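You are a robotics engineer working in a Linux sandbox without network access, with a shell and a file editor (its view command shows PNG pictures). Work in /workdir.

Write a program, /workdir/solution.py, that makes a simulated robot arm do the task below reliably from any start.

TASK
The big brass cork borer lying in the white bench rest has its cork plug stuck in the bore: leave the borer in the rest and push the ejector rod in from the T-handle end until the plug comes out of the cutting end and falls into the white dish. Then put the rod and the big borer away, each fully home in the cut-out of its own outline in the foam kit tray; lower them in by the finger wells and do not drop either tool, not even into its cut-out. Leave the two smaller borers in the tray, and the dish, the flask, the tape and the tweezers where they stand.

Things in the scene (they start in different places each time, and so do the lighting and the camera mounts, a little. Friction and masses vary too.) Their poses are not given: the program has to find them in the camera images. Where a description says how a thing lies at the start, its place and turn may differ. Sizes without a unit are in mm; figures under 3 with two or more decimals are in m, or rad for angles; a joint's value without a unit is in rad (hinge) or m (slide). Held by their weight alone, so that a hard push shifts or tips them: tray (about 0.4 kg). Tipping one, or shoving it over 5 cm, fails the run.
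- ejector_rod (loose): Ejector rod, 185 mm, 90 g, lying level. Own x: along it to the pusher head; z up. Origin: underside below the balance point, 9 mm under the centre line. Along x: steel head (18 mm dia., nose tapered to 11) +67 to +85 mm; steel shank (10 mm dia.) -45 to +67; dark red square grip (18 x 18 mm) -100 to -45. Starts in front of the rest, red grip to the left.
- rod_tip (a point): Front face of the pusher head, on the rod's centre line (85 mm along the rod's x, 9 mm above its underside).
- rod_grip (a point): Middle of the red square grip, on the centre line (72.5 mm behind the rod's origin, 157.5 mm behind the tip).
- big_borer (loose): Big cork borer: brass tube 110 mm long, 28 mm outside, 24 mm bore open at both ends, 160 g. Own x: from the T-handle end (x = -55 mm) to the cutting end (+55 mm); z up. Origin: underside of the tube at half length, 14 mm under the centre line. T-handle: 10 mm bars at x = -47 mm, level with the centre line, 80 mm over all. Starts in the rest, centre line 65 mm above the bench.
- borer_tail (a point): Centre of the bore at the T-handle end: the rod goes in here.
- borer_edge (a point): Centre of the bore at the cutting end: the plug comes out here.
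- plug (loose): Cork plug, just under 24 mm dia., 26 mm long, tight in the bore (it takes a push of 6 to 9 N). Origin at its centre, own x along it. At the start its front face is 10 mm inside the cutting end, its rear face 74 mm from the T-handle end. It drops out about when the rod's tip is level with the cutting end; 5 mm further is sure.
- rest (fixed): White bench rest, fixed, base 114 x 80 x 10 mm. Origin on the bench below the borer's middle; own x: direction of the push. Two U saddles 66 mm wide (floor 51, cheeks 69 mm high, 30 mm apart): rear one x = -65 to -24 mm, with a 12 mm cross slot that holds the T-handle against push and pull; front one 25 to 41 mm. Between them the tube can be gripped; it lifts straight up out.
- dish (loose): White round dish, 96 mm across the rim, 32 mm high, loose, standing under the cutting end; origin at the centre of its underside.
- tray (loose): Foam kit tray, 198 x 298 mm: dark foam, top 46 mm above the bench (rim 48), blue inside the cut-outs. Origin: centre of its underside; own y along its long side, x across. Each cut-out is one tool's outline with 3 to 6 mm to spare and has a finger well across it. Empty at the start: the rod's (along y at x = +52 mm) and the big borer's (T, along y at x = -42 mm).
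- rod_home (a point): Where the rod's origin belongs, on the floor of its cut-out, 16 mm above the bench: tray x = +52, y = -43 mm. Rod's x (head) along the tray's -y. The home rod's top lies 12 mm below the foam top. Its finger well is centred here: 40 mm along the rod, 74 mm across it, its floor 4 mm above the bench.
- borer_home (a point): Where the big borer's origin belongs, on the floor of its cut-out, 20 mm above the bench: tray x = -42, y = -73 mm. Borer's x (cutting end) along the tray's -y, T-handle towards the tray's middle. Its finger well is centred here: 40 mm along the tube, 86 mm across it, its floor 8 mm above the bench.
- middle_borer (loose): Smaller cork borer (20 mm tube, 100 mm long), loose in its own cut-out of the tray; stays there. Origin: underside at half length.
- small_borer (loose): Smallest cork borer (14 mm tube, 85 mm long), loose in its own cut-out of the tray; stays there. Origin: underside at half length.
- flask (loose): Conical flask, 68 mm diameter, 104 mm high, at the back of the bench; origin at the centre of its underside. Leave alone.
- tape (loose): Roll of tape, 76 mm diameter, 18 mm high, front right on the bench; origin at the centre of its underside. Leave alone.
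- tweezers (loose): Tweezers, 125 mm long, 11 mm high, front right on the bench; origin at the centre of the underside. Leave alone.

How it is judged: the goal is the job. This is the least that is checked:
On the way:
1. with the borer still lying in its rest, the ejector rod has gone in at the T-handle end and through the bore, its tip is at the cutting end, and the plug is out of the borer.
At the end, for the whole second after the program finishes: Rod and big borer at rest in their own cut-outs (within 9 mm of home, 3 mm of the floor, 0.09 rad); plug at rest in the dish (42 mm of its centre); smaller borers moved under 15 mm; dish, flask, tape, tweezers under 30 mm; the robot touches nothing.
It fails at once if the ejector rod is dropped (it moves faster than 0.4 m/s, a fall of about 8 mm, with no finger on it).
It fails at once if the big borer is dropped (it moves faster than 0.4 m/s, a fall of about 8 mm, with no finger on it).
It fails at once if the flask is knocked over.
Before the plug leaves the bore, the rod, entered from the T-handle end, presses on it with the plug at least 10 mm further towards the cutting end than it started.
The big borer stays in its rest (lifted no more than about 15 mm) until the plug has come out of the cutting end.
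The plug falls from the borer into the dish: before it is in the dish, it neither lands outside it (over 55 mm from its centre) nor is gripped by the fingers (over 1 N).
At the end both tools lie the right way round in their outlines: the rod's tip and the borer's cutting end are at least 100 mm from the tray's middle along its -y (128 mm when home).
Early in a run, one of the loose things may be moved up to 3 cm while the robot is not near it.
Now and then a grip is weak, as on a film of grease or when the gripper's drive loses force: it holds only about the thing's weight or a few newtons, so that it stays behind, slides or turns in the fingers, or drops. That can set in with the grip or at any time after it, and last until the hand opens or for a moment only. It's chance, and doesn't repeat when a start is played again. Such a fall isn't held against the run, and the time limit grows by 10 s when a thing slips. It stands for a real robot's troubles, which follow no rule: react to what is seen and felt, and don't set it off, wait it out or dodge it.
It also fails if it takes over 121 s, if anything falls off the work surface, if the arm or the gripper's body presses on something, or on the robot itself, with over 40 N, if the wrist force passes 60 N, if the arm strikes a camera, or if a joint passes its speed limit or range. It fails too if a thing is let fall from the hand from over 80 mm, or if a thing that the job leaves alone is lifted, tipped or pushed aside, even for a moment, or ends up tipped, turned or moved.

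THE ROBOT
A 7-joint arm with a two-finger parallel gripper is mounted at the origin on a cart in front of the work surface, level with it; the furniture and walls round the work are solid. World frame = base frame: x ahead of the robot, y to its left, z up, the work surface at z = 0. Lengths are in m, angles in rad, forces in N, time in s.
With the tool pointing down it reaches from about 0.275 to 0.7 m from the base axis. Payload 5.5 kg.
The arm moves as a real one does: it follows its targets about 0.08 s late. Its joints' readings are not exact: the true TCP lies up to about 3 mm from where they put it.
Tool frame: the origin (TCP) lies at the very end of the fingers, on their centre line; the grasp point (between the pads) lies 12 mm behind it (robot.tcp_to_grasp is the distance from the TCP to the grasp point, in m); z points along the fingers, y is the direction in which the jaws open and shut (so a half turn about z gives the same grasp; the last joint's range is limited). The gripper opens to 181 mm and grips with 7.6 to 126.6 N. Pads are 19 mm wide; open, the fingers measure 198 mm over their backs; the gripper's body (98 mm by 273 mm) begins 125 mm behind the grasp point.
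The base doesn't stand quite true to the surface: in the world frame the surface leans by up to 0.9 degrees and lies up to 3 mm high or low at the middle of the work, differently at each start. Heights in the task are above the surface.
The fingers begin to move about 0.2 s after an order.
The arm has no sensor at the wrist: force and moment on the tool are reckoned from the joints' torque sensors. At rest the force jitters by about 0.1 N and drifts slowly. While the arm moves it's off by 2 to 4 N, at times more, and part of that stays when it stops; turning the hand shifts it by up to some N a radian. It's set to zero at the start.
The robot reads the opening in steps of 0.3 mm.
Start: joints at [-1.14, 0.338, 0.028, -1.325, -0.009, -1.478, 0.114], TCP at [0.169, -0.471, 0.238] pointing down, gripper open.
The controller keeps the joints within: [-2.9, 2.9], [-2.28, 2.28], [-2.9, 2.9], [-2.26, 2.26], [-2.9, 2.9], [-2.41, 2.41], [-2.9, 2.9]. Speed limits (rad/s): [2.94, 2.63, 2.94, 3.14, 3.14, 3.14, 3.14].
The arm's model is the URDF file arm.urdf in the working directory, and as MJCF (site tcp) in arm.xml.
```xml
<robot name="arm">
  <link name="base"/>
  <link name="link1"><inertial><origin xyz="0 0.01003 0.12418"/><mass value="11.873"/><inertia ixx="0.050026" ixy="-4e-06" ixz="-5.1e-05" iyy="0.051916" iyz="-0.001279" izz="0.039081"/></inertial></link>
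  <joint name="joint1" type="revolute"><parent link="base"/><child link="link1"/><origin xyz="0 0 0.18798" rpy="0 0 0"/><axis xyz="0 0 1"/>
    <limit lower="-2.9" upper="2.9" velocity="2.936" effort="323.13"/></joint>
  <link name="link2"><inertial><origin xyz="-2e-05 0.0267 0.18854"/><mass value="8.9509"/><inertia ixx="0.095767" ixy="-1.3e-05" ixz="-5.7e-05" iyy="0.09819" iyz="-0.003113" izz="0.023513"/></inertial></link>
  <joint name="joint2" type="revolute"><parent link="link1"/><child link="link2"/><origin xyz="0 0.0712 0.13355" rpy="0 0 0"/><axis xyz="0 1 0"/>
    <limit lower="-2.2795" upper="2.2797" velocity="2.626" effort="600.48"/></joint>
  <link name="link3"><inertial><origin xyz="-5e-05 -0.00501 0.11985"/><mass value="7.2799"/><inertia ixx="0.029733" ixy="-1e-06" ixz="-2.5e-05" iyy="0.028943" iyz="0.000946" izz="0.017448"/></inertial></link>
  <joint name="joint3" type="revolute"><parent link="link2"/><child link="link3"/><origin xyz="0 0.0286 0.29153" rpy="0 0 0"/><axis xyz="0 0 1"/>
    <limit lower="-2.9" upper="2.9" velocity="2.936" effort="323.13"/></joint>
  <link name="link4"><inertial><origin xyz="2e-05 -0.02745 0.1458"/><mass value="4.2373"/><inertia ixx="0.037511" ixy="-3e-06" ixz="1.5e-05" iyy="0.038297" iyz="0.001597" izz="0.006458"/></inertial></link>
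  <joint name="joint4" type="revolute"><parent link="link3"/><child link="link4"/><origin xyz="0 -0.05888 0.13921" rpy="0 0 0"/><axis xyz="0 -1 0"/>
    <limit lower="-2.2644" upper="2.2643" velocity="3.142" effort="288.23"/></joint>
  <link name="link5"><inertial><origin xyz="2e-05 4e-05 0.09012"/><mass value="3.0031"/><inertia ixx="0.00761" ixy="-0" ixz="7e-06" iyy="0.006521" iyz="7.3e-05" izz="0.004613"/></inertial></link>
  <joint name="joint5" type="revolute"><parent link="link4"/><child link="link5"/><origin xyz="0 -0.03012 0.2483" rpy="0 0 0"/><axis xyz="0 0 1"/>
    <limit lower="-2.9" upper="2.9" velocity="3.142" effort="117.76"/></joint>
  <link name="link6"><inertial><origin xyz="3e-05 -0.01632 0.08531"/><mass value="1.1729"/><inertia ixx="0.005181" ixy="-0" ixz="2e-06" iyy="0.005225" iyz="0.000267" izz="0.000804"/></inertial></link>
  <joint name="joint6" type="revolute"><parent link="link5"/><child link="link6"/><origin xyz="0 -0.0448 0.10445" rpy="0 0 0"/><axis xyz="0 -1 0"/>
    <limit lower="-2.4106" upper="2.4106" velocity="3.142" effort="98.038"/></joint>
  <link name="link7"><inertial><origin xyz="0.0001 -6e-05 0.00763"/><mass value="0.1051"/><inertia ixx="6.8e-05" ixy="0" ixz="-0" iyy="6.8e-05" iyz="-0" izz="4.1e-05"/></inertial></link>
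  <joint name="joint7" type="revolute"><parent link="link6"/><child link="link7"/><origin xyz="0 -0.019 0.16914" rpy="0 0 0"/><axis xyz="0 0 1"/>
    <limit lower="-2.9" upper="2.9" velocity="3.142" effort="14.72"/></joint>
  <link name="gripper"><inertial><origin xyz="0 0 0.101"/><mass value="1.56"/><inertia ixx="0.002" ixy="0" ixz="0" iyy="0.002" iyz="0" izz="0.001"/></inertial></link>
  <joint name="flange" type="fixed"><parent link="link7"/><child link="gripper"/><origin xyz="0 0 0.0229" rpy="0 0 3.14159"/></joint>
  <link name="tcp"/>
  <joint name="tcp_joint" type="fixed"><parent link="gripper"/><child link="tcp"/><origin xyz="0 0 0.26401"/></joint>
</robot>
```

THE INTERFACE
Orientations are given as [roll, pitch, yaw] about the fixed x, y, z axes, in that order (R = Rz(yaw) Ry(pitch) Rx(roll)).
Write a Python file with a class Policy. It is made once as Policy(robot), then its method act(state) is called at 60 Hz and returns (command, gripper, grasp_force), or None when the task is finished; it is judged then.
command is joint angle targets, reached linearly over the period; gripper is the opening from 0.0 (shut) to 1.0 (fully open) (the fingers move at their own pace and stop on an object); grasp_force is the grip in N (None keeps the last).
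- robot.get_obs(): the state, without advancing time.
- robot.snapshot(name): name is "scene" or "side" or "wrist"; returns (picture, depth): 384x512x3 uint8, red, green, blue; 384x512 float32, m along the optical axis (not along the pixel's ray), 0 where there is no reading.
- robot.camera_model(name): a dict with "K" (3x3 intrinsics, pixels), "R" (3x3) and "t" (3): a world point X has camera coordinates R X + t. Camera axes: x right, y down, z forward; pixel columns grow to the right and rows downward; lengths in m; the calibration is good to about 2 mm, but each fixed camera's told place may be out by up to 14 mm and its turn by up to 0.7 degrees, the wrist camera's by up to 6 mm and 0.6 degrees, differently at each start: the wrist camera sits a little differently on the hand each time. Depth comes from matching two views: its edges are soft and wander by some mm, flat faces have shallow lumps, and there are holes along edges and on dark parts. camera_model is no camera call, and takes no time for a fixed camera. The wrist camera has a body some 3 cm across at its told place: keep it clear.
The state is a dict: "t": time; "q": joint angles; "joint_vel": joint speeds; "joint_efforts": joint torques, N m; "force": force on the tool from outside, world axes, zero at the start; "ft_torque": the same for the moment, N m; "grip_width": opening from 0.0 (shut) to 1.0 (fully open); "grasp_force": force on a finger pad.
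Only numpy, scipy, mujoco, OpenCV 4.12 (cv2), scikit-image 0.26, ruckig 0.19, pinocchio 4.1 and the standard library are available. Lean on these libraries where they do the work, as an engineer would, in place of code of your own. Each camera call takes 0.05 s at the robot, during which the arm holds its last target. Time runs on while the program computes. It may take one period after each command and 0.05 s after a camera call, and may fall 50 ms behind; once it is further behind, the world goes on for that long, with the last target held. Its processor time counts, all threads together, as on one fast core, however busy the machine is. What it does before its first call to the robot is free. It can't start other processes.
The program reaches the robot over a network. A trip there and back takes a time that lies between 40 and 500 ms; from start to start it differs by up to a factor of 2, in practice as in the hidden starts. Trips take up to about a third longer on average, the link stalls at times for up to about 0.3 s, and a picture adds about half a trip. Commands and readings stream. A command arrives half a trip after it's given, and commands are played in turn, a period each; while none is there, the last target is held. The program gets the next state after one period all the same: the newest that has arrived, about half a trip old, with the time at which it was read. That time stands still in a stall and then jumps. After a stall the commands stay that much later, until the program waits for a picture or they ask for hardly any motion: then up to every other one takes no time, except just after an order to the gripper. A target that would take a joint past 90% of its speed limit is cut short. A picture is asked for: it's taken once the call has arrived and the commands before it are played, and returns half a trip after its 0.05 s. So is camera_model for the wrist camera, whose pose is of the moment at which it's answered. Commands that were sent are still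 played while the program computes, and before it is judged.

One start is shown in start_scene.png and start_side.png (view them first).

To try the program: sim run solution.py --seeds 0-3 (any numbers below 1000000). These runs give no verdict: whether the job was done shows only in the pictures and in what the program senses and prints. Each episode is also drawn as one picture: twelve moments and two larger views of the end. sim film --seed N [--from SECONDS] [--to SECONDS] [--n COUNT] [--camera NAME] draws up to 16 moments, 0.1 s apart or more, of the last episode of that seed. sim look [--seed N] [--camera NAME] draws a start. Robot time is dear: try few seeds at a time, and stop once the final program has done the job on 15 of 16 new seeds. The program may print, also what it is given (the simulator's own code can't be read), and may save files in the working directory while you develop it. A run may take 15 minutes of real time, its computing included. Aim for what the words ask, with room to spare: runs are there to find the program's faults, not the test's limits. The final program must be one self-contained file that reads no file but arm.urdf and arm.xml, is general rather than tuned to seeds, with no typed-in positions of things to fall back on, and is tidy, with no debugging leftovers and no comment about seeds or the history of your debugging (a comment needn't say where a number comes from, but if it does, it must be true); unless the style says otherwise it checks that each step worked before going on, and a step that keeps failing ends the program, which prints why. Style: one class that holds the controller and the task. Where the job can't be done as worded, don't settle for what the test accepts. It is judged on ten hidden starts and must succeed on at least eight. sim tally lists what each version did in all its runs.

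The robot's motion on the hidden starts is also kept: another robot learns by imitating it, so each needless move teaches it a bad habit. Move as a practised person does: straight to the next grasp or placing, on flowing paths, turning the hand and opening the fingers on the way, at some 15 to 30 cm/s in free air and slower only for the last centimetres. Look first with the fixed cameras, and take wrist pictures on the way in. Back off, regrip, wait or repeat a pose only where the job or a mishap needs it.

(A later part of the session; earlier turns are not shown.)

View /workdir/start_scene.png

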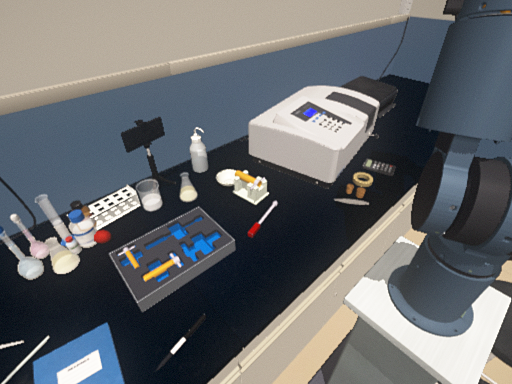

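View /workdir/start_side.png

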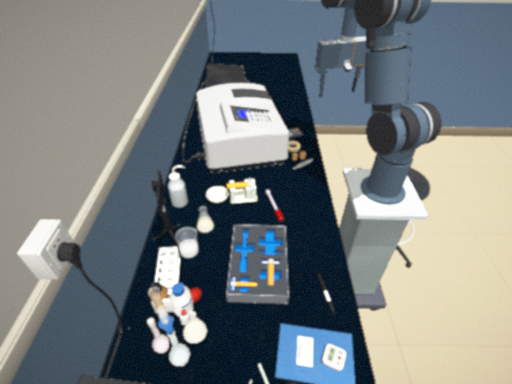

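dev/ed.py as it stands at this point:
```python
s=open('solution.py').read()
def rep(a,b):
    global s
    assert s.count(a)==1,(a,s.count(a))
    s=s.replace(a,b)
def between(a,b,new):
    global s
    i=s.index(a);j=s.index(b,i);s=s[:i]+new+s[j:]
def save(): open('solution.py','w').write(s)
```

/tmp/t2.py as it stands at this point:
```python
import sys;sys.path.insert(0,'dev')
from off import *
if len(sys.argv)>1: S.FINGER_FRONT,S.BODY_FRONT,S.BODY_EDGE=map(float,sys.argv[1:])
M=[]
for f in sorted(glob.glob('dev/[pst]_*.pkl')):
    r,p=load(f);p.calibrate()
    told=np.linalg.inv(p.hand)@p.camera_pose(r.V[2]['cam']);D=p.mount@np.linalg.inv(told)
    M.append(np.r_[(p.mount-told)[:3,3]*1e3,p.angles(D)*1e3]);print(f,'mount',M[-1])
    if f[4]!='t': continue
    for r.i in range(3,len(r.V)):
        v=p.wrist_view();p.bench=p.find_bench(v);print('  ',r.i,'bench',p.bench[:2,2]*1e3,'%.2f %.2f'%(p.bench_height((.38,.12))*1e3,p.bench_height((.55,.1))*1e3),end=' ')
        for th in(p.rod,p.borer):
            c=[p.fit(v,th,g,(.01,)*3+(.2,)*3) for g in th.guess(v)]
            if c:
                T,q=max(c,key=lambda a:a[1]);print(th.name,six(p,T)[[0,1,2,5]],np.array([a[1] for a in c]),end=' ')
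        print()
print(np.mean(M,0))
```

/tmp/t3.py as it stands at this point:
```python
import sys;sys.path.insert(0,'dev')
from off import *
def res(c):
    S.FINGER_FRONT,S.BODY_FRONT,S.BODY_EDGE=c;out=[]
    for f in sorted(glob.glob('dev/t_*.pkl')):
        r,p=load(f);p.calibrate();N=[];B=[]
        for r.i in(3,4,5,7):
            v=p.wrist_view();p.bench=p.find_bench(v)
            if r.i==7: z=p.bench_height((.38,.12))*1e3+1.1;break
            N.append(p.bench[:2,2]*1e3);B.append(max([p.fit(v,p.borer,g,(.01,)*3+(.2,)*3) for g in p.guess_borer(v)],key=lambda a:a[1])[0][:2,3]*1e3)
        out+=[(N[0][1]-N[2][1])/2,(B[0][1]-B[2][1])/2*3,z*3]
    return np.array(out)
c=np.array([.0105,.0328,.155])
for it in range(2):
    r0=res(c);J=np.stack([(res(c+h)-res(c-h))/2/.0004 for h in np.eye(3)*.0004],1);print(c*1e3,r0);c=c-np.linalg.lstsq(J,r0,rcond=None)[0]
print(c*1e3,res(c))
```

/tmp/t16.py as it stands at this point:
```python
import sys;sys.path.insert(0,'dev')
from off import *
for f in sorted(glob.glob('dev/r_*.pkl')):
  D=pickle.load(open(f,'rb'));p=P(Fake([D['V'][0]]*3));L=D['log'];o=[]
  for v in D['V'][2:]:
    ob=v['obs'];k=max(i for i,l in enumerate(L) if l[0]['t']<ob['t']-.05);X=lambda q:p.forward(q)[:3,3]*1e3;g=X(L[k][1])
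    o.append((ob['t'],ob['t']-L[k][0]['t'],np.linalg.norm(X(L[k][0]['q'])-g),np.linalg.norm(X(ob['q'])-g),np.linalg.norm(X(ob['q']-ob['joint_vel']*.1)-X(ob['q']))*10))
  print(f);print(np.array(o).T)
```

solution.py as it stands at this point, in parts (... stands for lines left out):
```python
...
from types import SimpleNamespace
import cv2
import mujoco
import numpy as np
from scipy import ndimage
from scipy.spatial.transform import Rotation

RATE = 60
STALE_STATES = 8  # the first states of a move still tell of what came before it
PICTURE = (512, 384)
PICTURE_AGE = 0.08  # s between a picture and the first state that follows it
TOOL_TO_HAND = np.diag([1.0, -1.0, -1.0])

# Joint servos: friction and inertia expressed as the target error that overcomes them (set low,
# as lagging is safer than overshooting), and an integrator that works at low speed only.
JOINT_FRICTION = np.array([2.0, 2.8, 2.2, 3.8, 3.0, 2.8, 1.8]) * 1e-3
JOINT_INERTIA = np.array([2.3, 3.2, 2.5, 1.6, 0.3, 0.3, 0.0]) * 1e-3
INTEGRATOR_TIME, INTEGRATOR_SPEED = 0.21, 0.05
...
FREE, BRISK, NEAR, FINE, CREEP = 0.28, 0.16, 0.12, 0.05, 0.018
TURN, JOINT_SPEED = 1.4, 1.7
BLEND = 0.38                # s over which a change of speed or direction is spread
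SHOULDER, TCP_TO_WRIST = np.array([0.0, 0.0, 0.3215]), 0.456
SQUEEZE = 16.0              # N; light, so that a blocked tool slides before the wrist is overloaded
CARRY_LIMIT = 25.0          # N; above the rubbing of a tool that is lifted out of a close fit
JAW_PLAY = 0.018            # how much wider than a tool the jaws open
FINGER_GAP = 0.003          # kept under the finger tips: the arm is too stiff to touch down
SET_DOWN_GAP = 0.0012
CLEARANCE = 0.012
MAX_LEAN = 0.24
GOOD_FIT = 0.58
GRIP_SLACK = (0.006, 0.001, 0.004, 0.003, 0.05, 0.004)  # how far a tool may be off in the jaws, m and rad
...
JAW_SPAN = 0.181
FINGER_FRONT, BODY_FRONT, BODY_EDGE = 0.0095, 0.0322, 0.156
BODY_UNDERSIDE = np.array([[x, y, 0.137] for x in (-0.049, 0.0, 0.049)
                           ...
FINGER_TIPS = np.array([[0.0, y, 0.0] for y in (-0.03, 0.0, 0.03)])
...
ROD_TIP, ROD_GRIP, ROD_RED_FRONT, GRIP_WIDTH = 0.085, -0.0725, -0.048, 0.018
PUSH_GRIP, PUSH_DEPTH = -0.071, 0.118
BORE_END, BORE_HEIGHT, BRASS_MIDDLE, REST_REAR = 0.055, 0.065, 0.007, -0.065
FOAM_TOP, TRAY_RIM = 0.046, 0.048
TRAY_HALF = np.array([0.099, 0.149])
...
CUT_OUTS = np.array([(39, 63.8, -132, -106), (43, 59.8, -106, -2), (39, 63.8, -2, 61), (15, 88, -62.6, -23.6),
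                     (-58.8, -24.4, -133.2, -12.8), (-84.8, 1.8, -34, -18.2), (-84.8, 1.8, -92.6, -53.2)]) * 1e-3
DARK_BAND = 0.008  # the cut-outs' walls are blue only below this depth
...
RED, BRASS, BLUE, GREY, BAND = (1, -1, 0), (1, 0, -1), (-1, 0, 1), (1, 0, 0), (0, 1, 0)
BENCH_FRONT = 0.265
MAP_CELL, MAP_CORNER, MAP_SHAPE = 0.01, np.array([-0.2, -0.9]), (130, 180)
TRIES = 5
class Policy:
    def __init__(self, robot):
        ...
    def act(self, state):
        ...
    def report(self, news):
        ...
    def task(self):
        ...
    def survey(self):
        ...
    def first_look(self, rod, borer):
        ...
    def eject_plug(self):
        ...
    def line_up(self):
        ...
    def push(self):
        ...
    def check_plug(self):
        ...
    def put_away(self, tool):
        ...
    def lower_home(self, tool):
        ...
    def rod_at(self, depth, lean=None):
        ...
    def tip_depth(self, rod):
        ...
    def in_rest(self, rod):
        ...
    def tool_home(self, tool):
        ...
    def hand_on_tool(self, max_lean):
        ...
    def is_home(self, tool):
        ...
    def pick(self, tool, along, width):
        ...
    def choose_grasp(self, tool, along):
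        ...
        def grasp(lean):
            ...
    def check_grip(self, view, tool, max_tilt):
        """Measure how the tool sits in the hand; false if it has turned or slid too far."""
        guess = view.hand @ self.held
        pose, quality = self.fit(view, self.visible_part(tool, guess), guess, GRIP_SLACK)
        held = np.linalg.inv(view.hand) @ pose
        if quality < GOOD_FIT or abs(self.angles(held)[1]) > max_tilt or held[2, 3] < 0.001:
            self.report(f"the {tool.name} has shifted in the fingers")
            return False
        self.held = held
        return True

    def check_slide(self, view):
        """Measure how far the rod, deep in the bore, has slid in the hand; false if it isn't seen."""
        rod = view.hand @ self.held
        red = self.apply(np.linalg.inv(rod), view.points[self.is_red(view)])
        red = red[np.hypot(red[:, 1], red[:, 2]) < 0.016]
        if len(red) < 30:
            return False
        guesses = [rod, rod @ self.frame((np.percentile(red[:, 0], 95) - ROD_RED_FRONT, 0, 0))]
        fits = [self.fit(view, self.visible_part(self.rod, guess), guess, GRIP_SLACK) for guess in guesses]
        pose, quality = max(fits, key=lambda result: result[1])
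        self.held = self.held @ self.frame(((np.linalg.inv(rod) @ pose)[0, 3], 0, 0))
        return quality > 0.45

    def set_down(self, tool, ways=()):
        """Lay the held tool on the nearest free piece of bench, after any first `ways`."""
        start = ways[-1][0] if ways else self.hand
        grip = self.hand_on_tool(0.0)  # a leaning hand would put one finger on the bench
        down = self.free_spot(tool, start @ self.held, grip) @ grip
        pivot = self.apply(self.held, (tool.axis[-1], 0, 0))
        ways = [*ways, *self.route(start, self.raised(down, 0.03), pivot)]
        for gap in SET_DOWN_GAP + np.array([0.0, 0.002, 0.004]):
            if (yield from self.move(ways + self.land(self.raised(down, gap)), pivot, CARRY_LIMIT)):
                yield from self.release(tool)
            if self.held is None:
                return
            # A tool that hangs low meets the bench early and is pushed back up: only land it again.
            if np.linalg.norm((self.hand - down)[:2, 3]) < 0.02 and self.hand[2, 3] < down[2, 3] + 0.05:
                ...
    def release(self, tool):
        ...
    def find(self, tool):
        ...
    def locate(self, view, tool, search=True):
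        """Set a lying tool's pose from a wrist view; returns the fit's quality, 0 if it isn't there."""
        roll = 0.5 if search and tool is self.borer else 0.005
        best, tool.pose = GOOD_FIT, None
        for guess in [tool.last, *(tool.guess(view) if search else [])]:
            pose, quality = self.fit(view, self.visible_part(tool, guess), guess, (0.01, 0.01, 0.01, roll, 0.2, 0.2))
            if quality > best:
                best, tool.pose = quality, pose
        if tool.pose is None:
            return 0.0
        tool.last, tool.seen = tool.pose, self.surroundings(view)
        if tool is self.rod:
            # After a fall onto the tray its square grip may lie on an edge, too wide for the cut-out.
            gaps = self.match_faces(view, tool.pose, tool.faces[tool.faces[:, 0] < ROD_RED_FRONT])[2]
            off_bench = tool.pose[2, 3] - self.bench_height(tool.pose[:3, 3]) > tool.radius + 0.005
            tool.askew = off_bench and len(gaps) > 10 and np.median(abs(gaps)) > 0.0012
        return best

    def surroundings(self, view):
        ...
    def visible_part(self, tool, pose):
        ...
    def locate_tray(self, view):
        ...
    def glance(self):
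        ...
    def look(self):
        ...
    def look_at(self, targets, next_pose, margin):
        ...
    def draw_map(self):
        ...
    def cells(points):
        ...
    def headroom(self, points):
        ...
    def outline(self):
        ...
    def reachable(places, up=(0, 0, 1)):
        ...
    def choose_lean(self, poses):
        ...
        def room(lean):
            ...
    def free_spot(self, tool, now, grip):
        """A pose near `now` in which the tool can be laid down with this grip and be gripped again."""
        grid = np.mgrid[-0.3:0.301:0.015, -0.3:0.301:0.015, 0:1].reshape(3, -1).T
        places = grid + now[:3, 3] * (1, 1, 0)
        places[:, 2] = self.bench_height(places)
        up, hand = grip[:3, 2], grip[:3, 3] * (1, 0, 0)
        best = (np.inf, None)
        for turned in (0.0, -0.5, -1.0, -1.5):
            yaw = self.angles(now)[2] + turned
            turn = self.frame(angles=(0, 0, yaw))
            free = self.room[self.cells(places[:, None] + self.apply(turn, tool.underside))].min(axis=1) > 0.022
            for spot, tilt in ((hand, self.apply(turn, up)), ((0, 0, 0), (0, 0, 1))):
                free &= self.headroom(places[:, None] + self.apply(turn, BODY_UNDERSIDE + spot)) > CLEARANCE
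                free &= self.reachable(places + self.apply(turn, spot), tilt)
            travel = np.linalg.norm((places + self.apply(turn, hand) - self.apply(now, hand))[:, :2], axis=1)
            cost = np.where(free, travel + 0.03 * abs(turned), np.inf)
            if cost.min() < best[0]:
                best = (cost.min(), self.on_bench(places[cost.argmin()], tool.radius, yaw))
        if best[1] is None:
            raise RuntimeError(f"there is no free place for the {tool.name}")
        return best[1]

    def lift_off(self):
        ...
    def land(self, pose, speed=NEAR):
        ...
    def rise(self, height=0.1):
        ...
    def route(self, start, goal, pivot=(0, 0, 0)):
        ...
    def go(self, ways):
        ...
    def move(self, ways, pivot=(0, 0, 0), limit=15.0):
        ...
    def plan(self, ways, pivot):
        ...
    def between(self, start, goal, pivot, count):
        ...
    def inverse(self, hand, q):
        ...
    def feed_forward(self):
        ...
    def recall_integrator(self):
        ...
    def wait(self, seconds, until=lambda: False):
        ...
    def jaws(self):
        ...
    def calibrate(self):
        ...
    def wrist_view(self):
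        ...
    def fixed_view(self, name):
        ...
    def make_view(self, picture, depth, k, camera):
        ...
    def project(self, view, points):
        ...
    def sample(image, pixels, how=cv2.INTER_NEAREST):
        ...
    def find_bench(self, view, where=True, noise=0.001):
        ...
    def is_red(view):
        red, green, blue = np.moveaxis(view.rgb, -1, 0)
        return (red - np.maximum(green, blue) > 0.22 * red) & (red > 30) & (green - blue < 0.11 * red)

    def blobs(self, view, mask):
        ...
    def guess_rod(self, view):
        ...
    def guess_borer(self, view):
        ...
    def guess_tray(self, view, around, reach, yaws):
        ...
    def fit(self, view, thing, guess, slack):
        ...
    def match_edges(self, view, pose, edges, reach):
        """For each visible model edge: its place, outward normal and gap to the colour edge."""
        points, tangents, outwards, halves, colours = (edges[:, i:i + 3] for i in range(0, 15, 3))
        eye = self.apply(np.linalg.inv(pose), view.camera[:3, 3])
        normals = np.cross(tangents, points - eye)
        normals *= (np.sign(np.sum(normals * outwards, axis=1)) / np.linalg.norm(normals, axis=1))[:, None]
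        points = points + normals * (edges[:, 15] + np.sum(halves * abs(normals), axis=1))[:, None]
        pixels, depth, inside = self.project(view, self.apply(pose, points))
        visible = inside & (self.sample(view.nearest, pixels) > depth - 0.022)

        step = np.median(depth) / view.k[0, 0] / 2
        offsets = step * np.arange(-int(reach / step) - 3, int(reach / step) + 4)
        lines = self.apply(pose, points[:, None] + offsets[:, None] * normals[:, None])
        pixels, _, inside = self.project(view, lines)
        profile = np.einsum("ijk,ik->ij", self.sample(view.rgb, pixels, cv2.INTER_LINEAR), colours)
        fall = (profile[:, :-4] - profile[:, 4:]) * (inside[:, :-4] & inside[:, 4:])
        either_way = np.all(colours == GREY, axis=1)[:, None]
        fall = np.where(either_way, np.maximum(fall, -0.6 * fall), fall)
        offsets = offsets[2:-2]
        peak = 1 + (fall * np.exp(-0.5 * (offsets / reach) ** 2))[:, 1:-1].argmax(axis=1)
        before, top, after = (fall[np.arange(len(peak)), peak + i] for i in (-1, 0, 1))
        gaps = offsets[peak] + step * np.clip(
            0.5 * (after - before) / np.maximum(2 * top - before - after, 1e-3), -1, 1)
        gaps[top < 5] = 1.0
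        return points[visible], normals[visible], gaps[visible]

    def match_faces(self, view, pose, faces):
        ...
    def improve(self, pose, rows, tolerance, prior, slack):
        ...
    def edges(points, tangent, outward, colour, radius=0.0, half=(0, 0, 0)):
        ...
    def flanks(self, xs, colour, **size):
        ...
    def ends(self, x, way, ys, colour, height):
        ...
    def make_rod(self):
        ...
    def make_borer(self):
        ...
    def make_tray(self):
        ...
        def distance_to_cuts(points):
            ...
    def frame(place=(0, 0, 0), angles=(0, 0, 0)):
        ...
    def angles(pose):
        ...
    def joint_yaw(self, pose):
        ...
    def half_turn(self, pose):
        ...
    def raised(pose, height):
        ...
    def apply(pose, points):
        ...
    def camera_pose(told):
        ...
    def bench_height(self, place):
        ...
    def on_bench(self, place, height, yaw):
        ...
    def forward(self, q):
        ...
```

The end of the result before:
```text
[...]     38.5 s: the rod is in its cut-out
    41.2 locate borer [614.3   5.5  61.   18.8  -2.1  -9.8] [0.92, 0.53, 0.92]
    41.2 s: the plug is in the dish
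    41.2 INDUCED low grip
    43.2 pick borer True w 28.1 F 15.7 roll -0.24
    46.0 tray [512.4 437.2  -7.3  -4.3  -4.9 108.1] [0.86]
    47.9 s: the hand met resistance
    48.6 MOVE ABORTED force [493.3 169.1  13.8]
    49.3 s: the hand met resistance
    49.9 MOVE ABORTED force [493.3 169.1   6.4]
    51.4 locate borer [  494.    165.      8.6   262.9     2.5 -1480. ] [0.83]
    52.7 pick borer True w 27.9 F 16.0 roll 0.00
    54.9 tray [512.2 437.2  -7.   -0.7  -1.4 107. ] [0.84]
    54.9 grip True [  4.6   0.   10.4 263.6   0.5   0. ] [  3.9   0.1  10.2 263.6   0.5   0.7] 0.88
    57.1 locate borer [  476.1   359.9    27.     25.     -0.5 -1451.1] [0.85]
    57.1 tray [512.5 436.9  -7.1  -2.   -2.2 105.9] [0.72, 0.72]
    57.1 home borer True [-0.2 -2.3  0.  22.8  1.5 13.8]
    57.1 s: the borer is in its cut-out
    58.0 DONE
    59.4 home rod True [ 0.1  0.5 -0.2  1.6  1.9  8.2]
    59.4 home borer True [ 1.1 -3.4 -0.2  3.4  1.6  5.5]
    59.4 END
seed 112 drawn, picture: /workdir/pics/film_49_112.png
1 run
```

```bash
cd /workdir && python dev/show.py && python -c "
import cv2;a=cv2.imread('/tmp/a.png');cv2.imwrite('/tmp/a.png',a[:800])"; cat dev/off.py
```

View /tmp/a.png

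```text
import sys;sys.path.insert(0,'.');sys.path.insert(0,'dev')
import pickle,glob,time,numpy as np,cv2
import solution as S
np.set_printoptions(precision=2,suppress=True,linewidth=220)
class Fake:
    def __init__(s,V): s.V=V;s.i=2
    def get_obs(s): return s.V[s.i]['obs']
    def v(s,n): return s.V[{'scene':0,'side':1}.get(n,s.i)]
    def snapshot(s,n): return s.v(n)['pic']
    def camera_model(s,n): return s.v(n)['cam']
class P(S.Policy):
    def task(s): yield
def load(f):
    V=pickle.load(open(f,'rb'))
    if isinstance(V,dict): V=[dict(pic=V[n][0],cam=V[n][1],obs=V['obs']) for n in('scene','side','wrist')]
    else: V=V[0]
    r=Fake(V);p=P(r);return r,p
def six(p,T): return np.r_[T[:3,3],p.angles(T)]*1e3
def draw(p,view,items):
    im=cv2.resize(view.rgb.astype(np.uint8)[...,::-1],None,fx=2,fy=2,interpolation=cv2.INTER_CUBIC)
    for th,T in items:
        for rows,col in((p.match_edges(view,T,th.edges,.002),(0,255,0)),(p.match_faces(view,T,th.faces),(255,0,255))):
            px=p.project(view,p.apply(T,rows[0]))[0]
            for u,g in zip(px,rows[2]): cv2.circle(im,(int(u[0]*2+1),int(u[1]*2+1)),1,col if abs(g)<.0013 else (0,0,255),-1)
    return im
```

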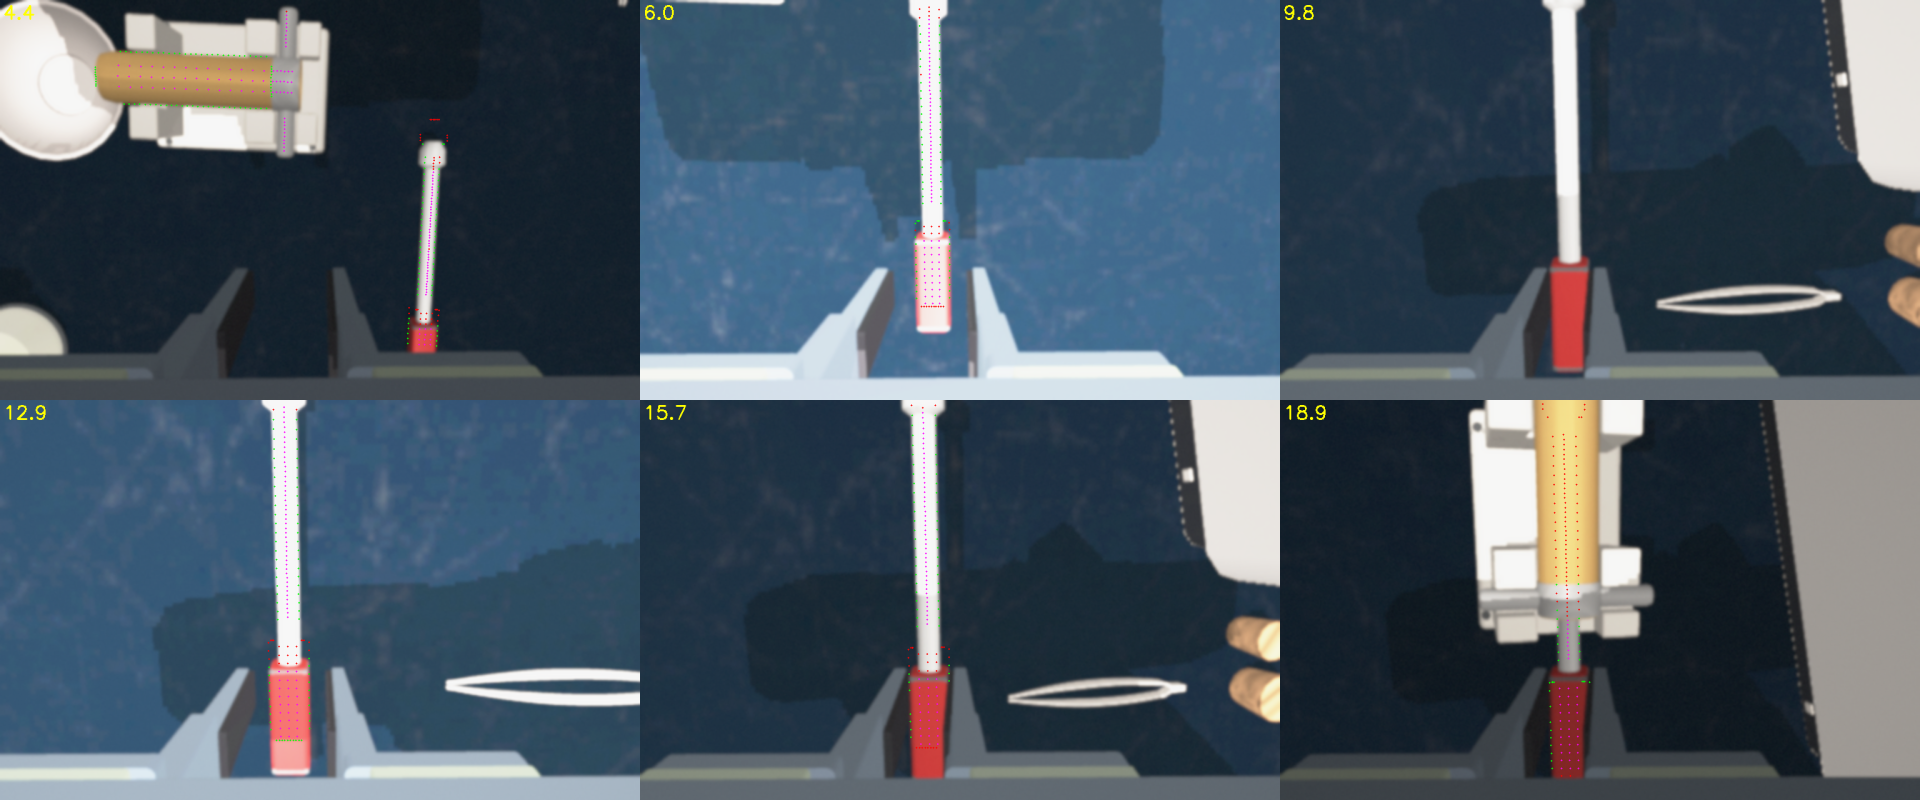

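```bash
cd /workdir && cat > /tmp/t.py <<'E'
import sys;sys.path.insert(0,'dev')
from off import *
D=pickle.load(open('dev/r_22409538835.pkl','rb'))
for i in (3,5):
    im=D['V'][i]['pic'][0]
    print(D['V'][i]['obs']['t']);print(im[240 if i==3 else 280,215:252:2].T);print(im[175:300:6,234].T)
E
python /tmp/t.py
```

```text
6.025
[[ 76  68  75 246 247 247 247 247 247 247 247 247 247 247 247 247 247 100  67]
 [110 108 107 123 188 227 232 234 235 237 238 239 239 240 239 203 125 107 108]
 [146 144 143 141 182 221 227 228 229 232 233 234 236 236 235 196 132 142 145]]
[[247 247 247 247 247 247 247 247 247 247 247 247 247 247 247 247  80  68  70  86 108]
 [247 247 247 247 232 233 234 235 236 236 237 237 237 237 238 188 116 108 108 116 133]
 [247 247 247 247 228 230 230 230 231 232 233 233 233 233 234 199 149 144 145 150 164]]
12.9
[[ 74 246 247 247 247 247 247 247 247 247 247 247 247 247 247 247 238  91  68]
 [ 90 111 155 169 170 169 169 170 170 169 168 168 166 166 154 130  95  86  84]
 [120 122 150 163 166 165 164 163 164 164 163 163 162 160 150 126 100 101 101]]
[[247 247 247 247 247 247 247 232 247 247 247 247 247 247 247 247 247 247 247 247 247]
 [247 247 247 247 247 247 247 199 120 121 121 120 121 120 119 117 130 170 169 165 189]
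 [247 247 247 247 247 247 247 199 117 118 118 116 116 116 115 114 127 165 163 160 184]]
```

```bash
cd /workdir && cp solution.py dev/prev.py && python - <<'E'
import sys;sys.path.insert(0,'dev')
from ed import *
rep('''        return (red - np.maximum(green, blue) > 0.22 * red) & (red > 30) & (green - blue < 0.11 * red)
''','''        plain = (red - np.maximum(green, blue) > 0.22 * red) & (red > 30) & (green - blue < 0.11 * red)
        overexposed = (red > 240) & (red - green > 5) & (abs(green - blue) < 0.5 * (red - green) + 1)
        return plain | overexposed
''')
rep('''        guess = view.hand @ self.held
        pose, quality = self.fit(view, self.visible_part(tool, guess), guess, GRIP_SLACK)
''','''        pose, quality = self.fit_tool(view, tool, [view.hand @ self.held], GRIP_SLACK)
''')
rep('''        fits = [self.fit(view, self.visible_part(self.rod, guess), guess, GRIP_SLACK) for guess in guesses]
        pose, quality = max(fits, key=lambda result: result[1])
''','''        pose, quality = self.fit_tool(view, self.rod, guesses, GRIP_SLACK)
''')
rep('''        best, tool.pose = GOOD_FIT, None
        for guess in [tool.last, *(tool.guess(view) if search else [])]:
            pose, quality = self.fit(view, self.visible_part(tool, guess), guess, (0.01, 0.01, 0.01, roll, 0.2, 0.2))
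            if quality > best:
                best, tool.pose = quality, pose
        if tool.pose is None:
            return 0.0
        tool.last, tool.seen = tool.pose, self.surroundings(view)
''','''        guesses = [tool.last, *(tool.guess(view) if search else [])]
        pose, quality = self.fit_tool(view, tool, guesses, (0.01, 0.01, 0.01, roll, 0.2, 0.2))
        if quality < GOOD_FIT:
            tool.pose = None
            return 0.0
        tool.pose, tool.last, tool.seen = pose, pose, self.surroundings(view)
''')
rep('''        return best

    def surroundings''','''        return quality

    def fit_tool(self, view, tool, guesses, slack):
        """The best fit from the guesses. Flanks match anywhere, so a middling fit is also tried shifted."""
        def best_fit(guesses):
            fits = [self.fit(view, self.visible_part(tool, guess), guess, slack) for guess in guesses]
            return max(fits, key=lambda result: result[1])

        pose, quality = best_fit(guesses)
        if 0.35 < quality < 0.88:
            shifted = best_fit([pose @ self.frame((shift, 0, 0)) for shift in (-0.024, -0.012, 0.012, 0.024)])
            if shifted[1] > quality + 0.04:
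                return shifted
        return pose, quality

    def surroundings''')
save()
E
cat > /tmp/t.py <<'E'
import sys;sys.path.insert(0,'dev')
from off import *
import prev
rows=[];tt=[]
for f in sorted(glob.glob('dev/old/r_22[1-4]*.pkl')+glob.glob('dev/old/r_2207*.pkl')+glob.glob('dev/r_*.pkl')):
    D=pickle.load(open(f,'rb'));r=Fake([D['V'][0]]*3);p=P(r);p.mount=D['mount'];p.wrist_k=D['k']
    # survey guess, old against new red test
    v=D['V'][1];view=p.make_view(*v['pic'],v['cam']['K'],p.camera_pose(v['cam']))
    a=p.guess_rod(view);p.is_red=prev.Policy.is_red;b=p.guess_rod(view);del p.is_red
    if len(a)!=len(b) or np.abs(a[0]-b[0]).max()>1e-3: print(f,'survey differs',len(a),len(b),six(p,a[0])-six(p,b[0]))
    best={}
    for j,n,T,q,g in D['fits']:
        if n in('rod','borer') and q>best.get((j,n),(0,.58))[1]: best[j,n]=(T,q,g)
    for (j,n),(T,q,g) in best.items():
        v=D['V'][j];H=p.forward(v['obs']['q']-S.PICTURE_AGE*v['obs']['joint_vel']);view=p.make_view(*v['pic'],p.wrist_k,H@p.mount);tool=getattr(p,n)
        held=v['obs']['grasp_force']>5;slack=S.GRIP_SLACK if held else (.01,.01,.01,.005,.2,.2)
        out=[]
        for s in(0,-.016,-.009,.009,.016):
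            t0=time.process_time();T2,q2=p.fit_tool(view,tool,[T@p.frame((s,0,0))],slack);tt.append(time.process_time()-t0)
            out.append(((np.linalg.inv(T)@T2)[0,3]*1e3,q2))
        out=np.array(out);rows.append((n,held,abs(out[:,0])>2.5))
        if n=='rod':
            a=p.guess_rod(view);p.is_red=prev.Policy.is_red;b=p.guess_rod(view);del p.is_red
            if len(a)!=len(b): print('   guesses',f[-12:],j,len(b),'->',len(a),[six(p,np.linalg.inv(T)@x)[:3] for x in a])
        if abs(out[:,0]).max()>2.5: print(f[-12:],j,n,'held' if held else '','q %.2f'%q,out[:,0].round(1),out[:,1])
for n in('rod','borer'):
    for h in(0,1):
        x=[r[2] for r in rows if r[0]==n and r[1]==h];print(n,h,len(x),np.sum(x,0))
print(np.percentile(tt,[10,50,90]))
E
python /tmp/t.py
```

```text
22079422.pkl 8 rod  q 0.86 [0.  0.  0.  4.3 0. ] [0.89 0.89 0.89 0.88 0.89]
22079422.pkl 13 rod  q 0.89 [0.3 3.4 0.3 3.5 0.3] [0.89 0.89 0.9  0.89 0.9 ]
22079434.pkl 3 rod  q 0.87 [ 3.7  3.7  3.7  3.7 -5. ] [0.92 0.86 0.86 0.77 0.81]
22079434.pkl 4 rod held q 0.73 [3.2 2.3 2.4 3.4 3.4] [0.77 0.75 0.75 0.75 0.74]
22079434.pkl 6 rod  q 0.81 [3.4 3.3 3.4 3.4 3.4] [0.89 0.92 0.93 0.92 0.9 ]
22079434.pkl 7 rod held q 0.75 [-0.  -0.1 -0.1 -0.  11.8] [0.75 0.75 0.75 0.75 0.72]
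22079434.pkl 12 rod  q 0.89 [0.7 0.6 0.6 4.  0.7] [0.86 0.89 0.9  0.85 0.86]
08777223.pkl 7 rod held q 0.76 [-0.  -0.  -0.1 12.6 12.7] [0.75 0.74 0.75 0.74 0.75]
08848557.pkl 9 rod  q 0.84 [ -0.  -20.9   0.   -0.   -0. ] [0.84 0.8  0.84 0.84 0.82]
08850335.pkl 8 rod  q 0.90 [-0.  -0.   5.1 -0.   0. ] [0.9  0.9  0.88 0.9  0.9 ]
08850335.pkl 11 borer  q 0.88 [  0.  -12.4 -12.3   0.2  -0. ] [0.88 0.86 0.86 0.88 0.88]
22296858.pkl 7 rod held q 0.73 [ 0.  -0.   0.  11.9 11.9] [0.73 0.73 0.73 0.72 0.72]
48058753.pkl 11 rod held q 0.60 [ 0.  -0.  -0.   0.2 20.3] [0.6  0.6  0.6  0.6  0.57]
78457349.pkl 16 rod  q 0.88 [  0.  -21.   -3.2  -3.2   0. ] [0.88 0.86 0.88 0.88 0.88]
32082815.pkl 10 rod  q 0.97 [-0.  -0.1 -0.1  7.5  7.7] [0.97 0.97 0.97 0.88 0.88]
32082815.pkl 17 rod  q 0.90 [ 0.  -4.4 -3.3  0.1 -0. ] [0.9  0.9  0.89 0.9  0.9 ]
39128250.pkl 2 rod  q 0.68 [-14.5 -14.4 -14.3 -14.3   0.1] [0.94 0.94 0.94 0.94 0.68]
39128250.pkl 15 rod  q 0.90 [ 0.   0.  -2.9  0.1  0. ] [0.9  0.9  0.89 0.9  0.9 ]
39157638.pkl 7 rod held q 0.70 [ 0.  -0.1 -0.1 12.5 12.6] [0.7  0.7  0.7  0.66 0.66]
39157638.pkl 11 borer  q 0.82 [  0.  -16.   -0.    5.2  -0. ] [0.82 0.78 0.82 0.8  0.82]
39157638.pkl 12 rod  q 0.83 [ 0.  -0.  -0.   6.9  0. ] [0.83 0.83 0.83 0.82 0.83]
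84712245.pkl 2 rod  q 0.69 [-15.2 -14.6 -14.4 -14.5 -14.5] [0.91 0.89 0.89 0.89 0.89]
   guesses 84712245.pkl 3 0 -> 1 [array([-12.59,   0.97,   0.08])]
84712245.pkl 5 rod  q 0.85 [-15.1 -15.1 -15.1 -15.1 -15.1] [0.96 0.96 0.96 0.97 0.97]
84712245.pkl 6 rod held q 0.70 [-15.7 -15.8 -15.6 -15.7 -15.6] [0.94 0.94 0.94 0.94 0.94]
09538835.pkl 2 rod  q 0.68 [-14.4 -14.8 -14.2 -14.4 -14.4] [0.88 0.9  0.88 0.88 0.88]
   guesses 09538835.pkl 3 0 -> 1 [array([-12.61,   1.03,   0.18])]
09538835.pkl 5 rod  q 0.82 [-15.3 -15.3 -15.3 -15.3   0. ] [0.97 0.96 0.97 0.97 0.82]
09538835.pkl 6 rod held q 0.70 [-16.4 -16.3 -16.1 -16.2 -16.1] [0.93 0.93 0.93 0.93 0.94]
rod 0 90 [ 7 11 11 13  6]
rod 1 39 [3 2 2 6 8]
borer 0 71 [0 2 1 1 0]
borer 1 16 [0 0 0 0 0]
[0.01 0.05 0.07]
```

```bash
cd /workdir && sed -i 's/if 0.35 < quality < 0.88:/if 0.35 < quality < 0.92:/' solution.py && cat > /tmp/t2.py <<'E'
import sys;sys.path.insert(0,'dev')
from off import *
D=pickle.load(open('dev/r_22409538835.pkl','rb'));r=Fake([D['V'][0]]*3);p=P(r);p.mount=D['mount'];p.wrist_k=D['k']
v=D['V'][3];H=p.forward(v['obs']['q']-S.PICTURE_AGE*v['obs']['joint_vel']);view=p.make_view(*v['pic'],p.wrist_k,H@p.mount)
T=[f[2] for f in D['fits'] if f[0]==3][0];sl=(.01,.01,.01,.005,.2,.2)
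for g in [T@p.frame((s,0,0)) for s in(0,-.008,-.012,-.016,-.024,.012)]+p.guess_rod(view):
    T2,q=p.fit(view,p.rod,g,sl)
    sh=[np.sum(abs(x[2])<.0013)/(.85*len(x[2])+.15*len(y)) for x,y in((p.match_edges(view,T2,p.rod.edges,.002),p.rod.edges),(p.match_faces(view,T2,p.rod.faces),p.rod.faces))]
    print(six(p,np.linalg.inv(T)@T2),q,sh)
T2,q=p.fit(view,p.rod,T@p.frame((-.016,0,0)),sl)
cv2.imwrite('/tmp/a.png',np.hstack([draw(p,view,[(p.rod,x)])[:600,300:650] for x in(T,T2)]).repeat(2,0).repeat(2,1))
E
python /tmp/t2.py
```

View /tmp/a.png

```text
[-0.05 -0.1   0.01  0.02  0.01 -2.29] 0.7415254237288135 [np.float64(0.7097457627118644), np.float64(0.8953488372093024)]
[-11.72   0.6    0.04   0.06   0.91  -2.11] 0.687593423019432 [np.float64(0.637767812655705), np.float64(1.0)]
[-11.88   0.78   0.01   0.04   0.68   2.53] 0.6477329347284505 [np.float64(0.6477329347284505), np.float64(1.0)]
[-11.94   0.79  -0.     0.04   1.08   2.59] 0.6278026905829597 [np.float64(0.6278026905829597), np.float64(1.0)]
[-22.81   0.48   0.03   0.01   0.25  -2.61] 0.5585497305242528 [np.float64(0.54875061244488), np.float64(0.872093023255814)]
[12.   -0.22  0.    0.01  0.67 -0.97] 0.5711086226203808 [np.float64(0.5487122060470325), np.float64(0.7663782447466007)]
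[-11.9    0.87  -0.     0.     0.84   3.24] 0.5779770802192327 [np.float64(0.5879422022919781), np.float64(1.0)]
```

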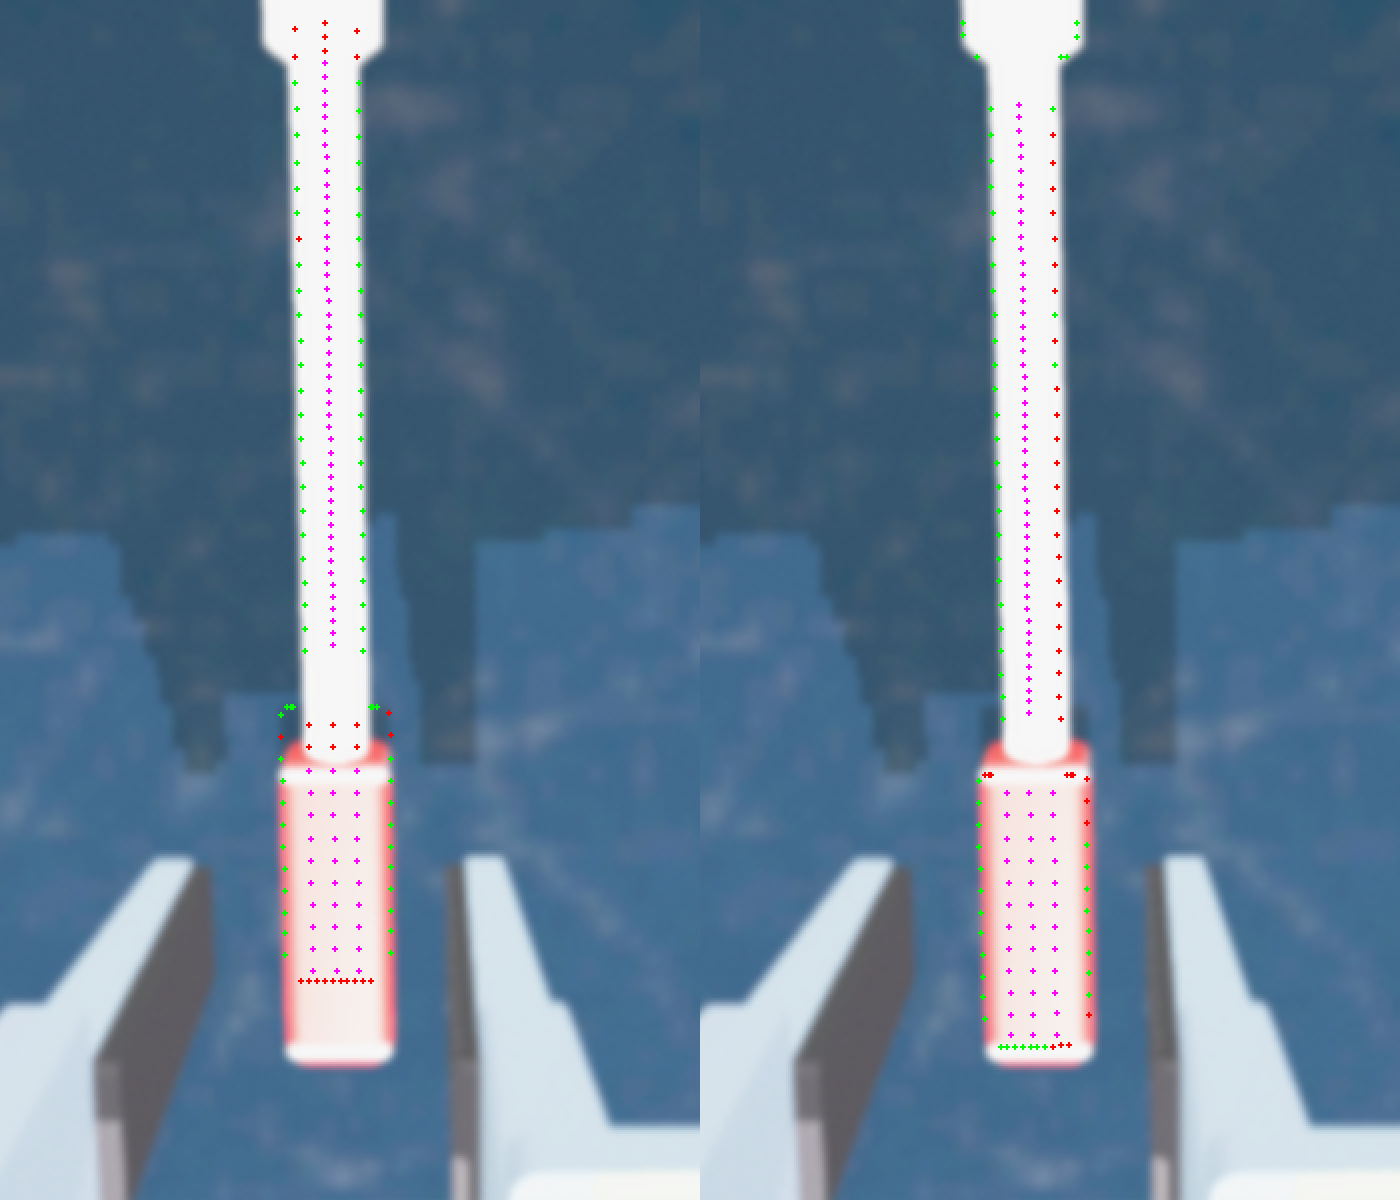

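```bash
cd /workdir && python - <<'E'
import sys;sys.path.insert(0,'dev')
from ed import *
rep('''        profile = np.einsum("ijk,ik->ij", self.sample(view.rgb, pixels, cv2.INTER_LINEAR), colours)
''','''        rgb = self.sample(view.rgb, pixels, cv2.INTER_LINEAR)
        profile = np.einsum("ijk,ik->ij", rgb, colours)
''')
rep('''        gaps[top < 5] = 1.0
''','''        gaps -= 2 * step * BLOOM * (rgb[np.arange(len(peak)), peak - 1, 0] > CLIPPED)
        gaps[top < 5] = 1.0
''')
rep('''(red > 240) &''','''(red > CLIPPED) &''')
rep('''PICTURE_AGE = ''','''CLIPPED, BLOOM = 235, 0.8  # what is brighter than this is overexposed, and looks so many pixels larger
PICTURE_AGE = ''')
save()
E
python /tmp/t2.py; cat > /tmp/t3.py <<'E'
import sys;sys.path.insert(0,'dev')
from off import *
R=[]
for f in sorted(glob.glob('dev/old/r_22[1-4]*.pkl')+glob.glob('dev/old/r_2207*.pkl')+glob.glob('dev/r_*.pkl')):
    D=pickle.load(open(f,'rb'));r=Fake([D['V'][0]]*3);p=P(r);p.mount=D['mount'];p.wrist_k=D['k'];best={}
    for j,n,T,q,g in D['fits']:
        if n in('rod','borer','tray') and q>best.get((j,n),(0,.58))[1]: best[j,n]=(T,q,g)
    for (j,n),(T,q,g) in best.items():
        v=D['V'][j];H=p.forward(v['obs']['q']-S.PICTURE_AGE*v['obs']['joint_vel']);view=p.make_view(*v['pic'],p.wrist_k,H@p.mount);tool=getattr(p,n)
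        held=v['obs']['grasp_force']>5;slack=S.GRIP_SLACK if held and n!='tray' else (.01,.01,.01,.005,.2,.2);o=[]
        for b in(0,.8):
            S.BLOOM=b;o.append(p.fit(view,tool,T,slack) if n=='tray' else p.fit_tool(view,tool,[T],slack))
        d=six(p,np.linalg.inv(o[0][0])@o[1][0]);R.append((n,o[1][1]-o[0][1],d,o[1][1]))
        if abs(R[-1][1])>.04 or abs(d[:3]).max()>.8: print(f[-12:],j,n,'%.2f->%.2f'%(o[0][1],o[1][1]),d)
for n in('rod','borer','tray'): print(n,np.mean([r[1] for r in R if r[0]==n]),np.std([r[2] for r in R if r[0]==n],0),np.sort([r[3] for r in R if r[0]==n])[:6])
E
python /tmp/t3.py; python /tmp/t.py | tail -22
```

```text
[-0.03  0.25  0.01  0.02 -0.02  3.62] 0.8050847457627118 [np.float64(0.8050847457627118), np.float64(0.8953488372093024)]
[-12.44   0.19   0.05   0.02   0.15   4.08] 0.9603135717785399 [np.float64(0.9603135717785399), np.float64(1.0)]
[-12.47   0.2    0.05   0.01   0.02   4.08] 0.9603135717785399 [np.float64(0.9603135717785399), np.float64(1.0)]
[-12.51   0.21   0.05   0.02   0.13   3.95] 0.9603135717785399 [np.float64(0.9603135717785399), np.float64(1.0)]
[-23.06   0.13   0.04   0.02   0.7    2.99] 0.7055365017148457 [np.float64(0.7055365017148457), np.float64(0.872093023255814)]
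[12.    0.31  0.02  0.01  0.44  2.8 ] 0.6494960806270997 [np.float64(0.6494960806270997), np.float64(0.7663782447466007)]
[-12.47   0.2    0.05  -0.01   0.03   4.09] 0.9603135717785399 [np.float64(0.9603135717785399), np.float64(1.0)]
22079422.pkl 2 borer 1.00->0.88 [ 0.83 -0.07  0.15 -0.14 -3.5  -0.42]
22079422.pkl 13 rod 0.89->0.91 [-0.9  -0.04  0.04  0.01  0.14 -1.28]
22079422.pkl 13 borer 1.00->0.91 [-0.31 -0.09 -0.01 -0.04  1.66 -1.45]
22079434.pkl 2 borer 0.89->0.82 [ 0.16  0.01  0.02  0.03 -2.87 -0.04]
22079434.pkl 4 rod 0.77->0.95 [-0.45 -0.5   0.09  0.   -1.97 -0.88]
22079434.pkl 6 rod 0.89->0.97 [-0.63 -0.4  -0.08  0.01  0.14 -5.06]
22079434.pkl 11 borer 0.88->0.79 [ 0.58 -0.01 -0.    0.07  2.55 -0.09]
22079434.pkl 12 borer 0.99->0.88 [ 0.89  0.02  0.    0.09 -3.03 -1.75]
08763002.pkl 4 rod 0.80->0.93 [ 0.56 -0.52  0.02 -0.01  0.04 -0.64]
08763002.pkl 6 rod 0.87->0.97 [-0.63  0.18  0.06 -0.   -0.78  6.07]
08763002.pkl 9 borer 0.99->0.95 [ 0.08  0.01  0.02 -0.09  1.07 -0.01]
08763002.pkl 12 borer 1.00->0.89 [ 0.77  0.11  0.07 -0.05 -2.65  3.43]
08777223.pkl 11 borer 0.88->0.90 [ 0.84 -0.21 -0.03 -0.01  0.03  0.  ]
08777223.pkl 12 borer 0.90->0.88 [ 0.9  -0.1   0.04 -0.06  0.58  2.11]
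08777223.pkl 13 rod 0.84->0.91 [-0.6  -0.08  0.08  0.01 -1.26 -0.57]
08777223.pkl 13 borer 0.99->0.88 [ 0.92 -0.23  0.01  0.17 -5.53 -1.66]
08848557.pkl 4 rod 0.71->0.95 [-0.54 -0.45 -0.04 -0.01 -0.43 -0.86]
08848557.pkl 13 borer 0.99->0.92 [ 0.59  0.04 -0.04  0.02 -1.07  0.76]
22296858.pkl 2 borer 0.99->0.88 [ 0.79 -0.05  0.1  -0.06 -4.48  1.39]
22296858.pkl 4 rod 0.65->0.94 [ 0.13 -0.5   0.02  0.   -0.09 -0.41]
22296858.pkl 6 rod 0.71->0.97 [-0.27 -0.6   0.02 -0.   -0.1  -7.78]
48058753.pkl 4 rod 0.76->0.96 [-0.27 -0.5   0.01  0.01 -0.33 -0.75]
48058753.pkl 8 rod 0.84->0.98 [-0.64 -0.43 -0.12  0.    1.36 -3.  ]
48058753.pkl 20 rod 0.82->0.86 [-0.4  -0.    0.02  0.    0.4  -1.93]
78457349.pkl 2 borer 0.99->0.88 [ 0.55  0.05  0.07  0.33 -5.34 -0.27]
78457349.pkl 3 rod 0.89->0.96 [-0.66 -0.33 -0.02  0.05  0.41 -4.86]
78457349.pkl 10 rod 0.89->0.97 [-0.68  0.35  0.05 -0.01 -0.22  5.38]
78457349.pkl 14 rod 0.92->0.96 [-0.08  0.03 -0.01  0.01  1.92  3.39]
78457349.pkl 17 borer 0.97->0.92 [ 0.22  0.   -0.    0.08  0.29  0.34]
83879548.pkl 2 borer 0.97->0.93 [ 0.13 -0.02  0.02 -0.05 -0.82  0.44]
83879548.pkl 4 rod 0.84->0.95 [-0.2  -0.46  0.06 -0.   -1.05 -1.35]
39128250.pkl 5 rod 0.88->0.97 [-0.47  0.25  0.02  0.01  0.07  8.14]
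39128250.pkl 8 rod 0.88->0.97 [-0.47  0.26  0.05 -0.03 -0.09  7.65]
39157638.pkl 3 rod 0.77->0.96 [-0.54  0.37 -0.02 -0.03  0.51 12.31]
39157638.pkl 12 rod 0.83->0.92 [-0.69 -0.06  0.1   0.04  1.86  3.78]
84712245.pkl 3 rod 0.79->0.95 [-12.37   0.05  -0.09   0.06  -0.16   3.48]
09538835.pkl 3 rod 0.74->0.96 [-12.41   0.27   0.02   0.01   0.09   6.49]
09538835.pkl 19 borer 0.97->0.89 [ 0.84  0.04 -0.03 -0.08 -5.57 -2.52]
rod 0.022958160377895456 [1.53 0.17 0.04 0.01 0.92 2.47] [0.6  0.7  0.7  0.73 0.75 0.75]
borer -0.016171138148941465 [0.36 0.05 0.04 0.07 1.67 1.61] [0.77 0.79 0.82 0.82 0.83 0.83]
tray -0.0002037205446020577 [0.   0.   0.   0.01 0.05 0.03] [0.71 0.72 0.72 0.72 0.73 0.73]
78457349.pkl 15 rod held q 0.77 [-0.4 -0.5 -0.5 15.7 15.8] [0.77 0.77 0.77 0.73 0.74]
78457349.pkl 16 rod  q 0.88 [ 0.  -3.5 -3.5 -3.5 -0. ] [0.88 0.88 0.88 0.88 0.88]
32082815.pkl 17 rod  q 0.90 [ 0.  -3.9 -3.9  0.1  0. ] [0.9  0.92 0.92 0.9  0.9 ]
39128250.pkl 2 rod  q 0.68 [-14.5 -14.4 -14.3 -14.3   0.1] [0.94 0.94 0.94 0.94 0.68]
39128250.pkl 15 rod  q 0.90 [ 0.   0.  -3.9  0.1  0. ] [0.9  0.9  0.89 0.9  0.9 ]
39157638.pkl 7 rod held q 0.70 [ 0.  -0.1 -0.1 12.5 12.6] [0.7  0.7  0.7  0.66 0.66]
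39157638.pkl 11 borer  q 0.82 [0.4 0.3 0.2 5.6 0.3] [0.83 0.82 0.82 0.8  0.82]
84712245.pkl 2 rod  q 0.69 [-15.2 -14.6 -14.4 -14.5 -14.5] [0.91 0.89 0.89 0.89 0.89]
   guesses 84712245.pkl 3 0 -> 1 [array([-12.59,   0.97,   0.07])]
84712245.pkl 3 rod  q 0.78 [-12.4 -12.4 -12.3 -12.5 -12.4] [0.95 0.95 0.96 0.95 0.95]
84712245.pkl 5 rod  q 0.85 [-15.5 -15.5 -15.4 -15.5 -15.5] [0.98 0.98 0.98 0.98 0.98]
84712245.pkl 6 rod held q 0.70 [-15.7 -15.8 -15.6 -15.7 -15.6] [0.94 0.94 0.94 0.94 0.94]
09538835.pkl 2 rod  q 0.68 [-14.4 -14.8 -14.2 -14.4 -14.4] [0.88 0.9  0.88 0.88 0.88]
   guesses 09538835.pkl 3 0 -> 1 [array([-10.7 ,   1.03,   0.  ])]
09538835.pkl 3 rod  q 0.79 [-12.5 -12.5 -12.5 -12.5 -12.5] [0.96 0.96 0.96 0.96 0.96]
09538835.pkl 5 rod  q 0.82 [-15.9 -15.9 -15.9 -15.9  -0.5] [0.98 0.98 0.98 0.98 0.85]
09538835.pkl 6 rod held q 0.70 [-16.4 -16.3 -16.1 -16.2 -16.1] [0.93 0.93 0.94 0.93 0.93]
rod 0 90 [ 9 12 14 13  7]
rod 1 39 [3 3 3 8 8]
borer 0 71 [0 1 1 1 0]
borer 1 16 [0 0 0 0 0]
[0.01 0.05 0.07]
```

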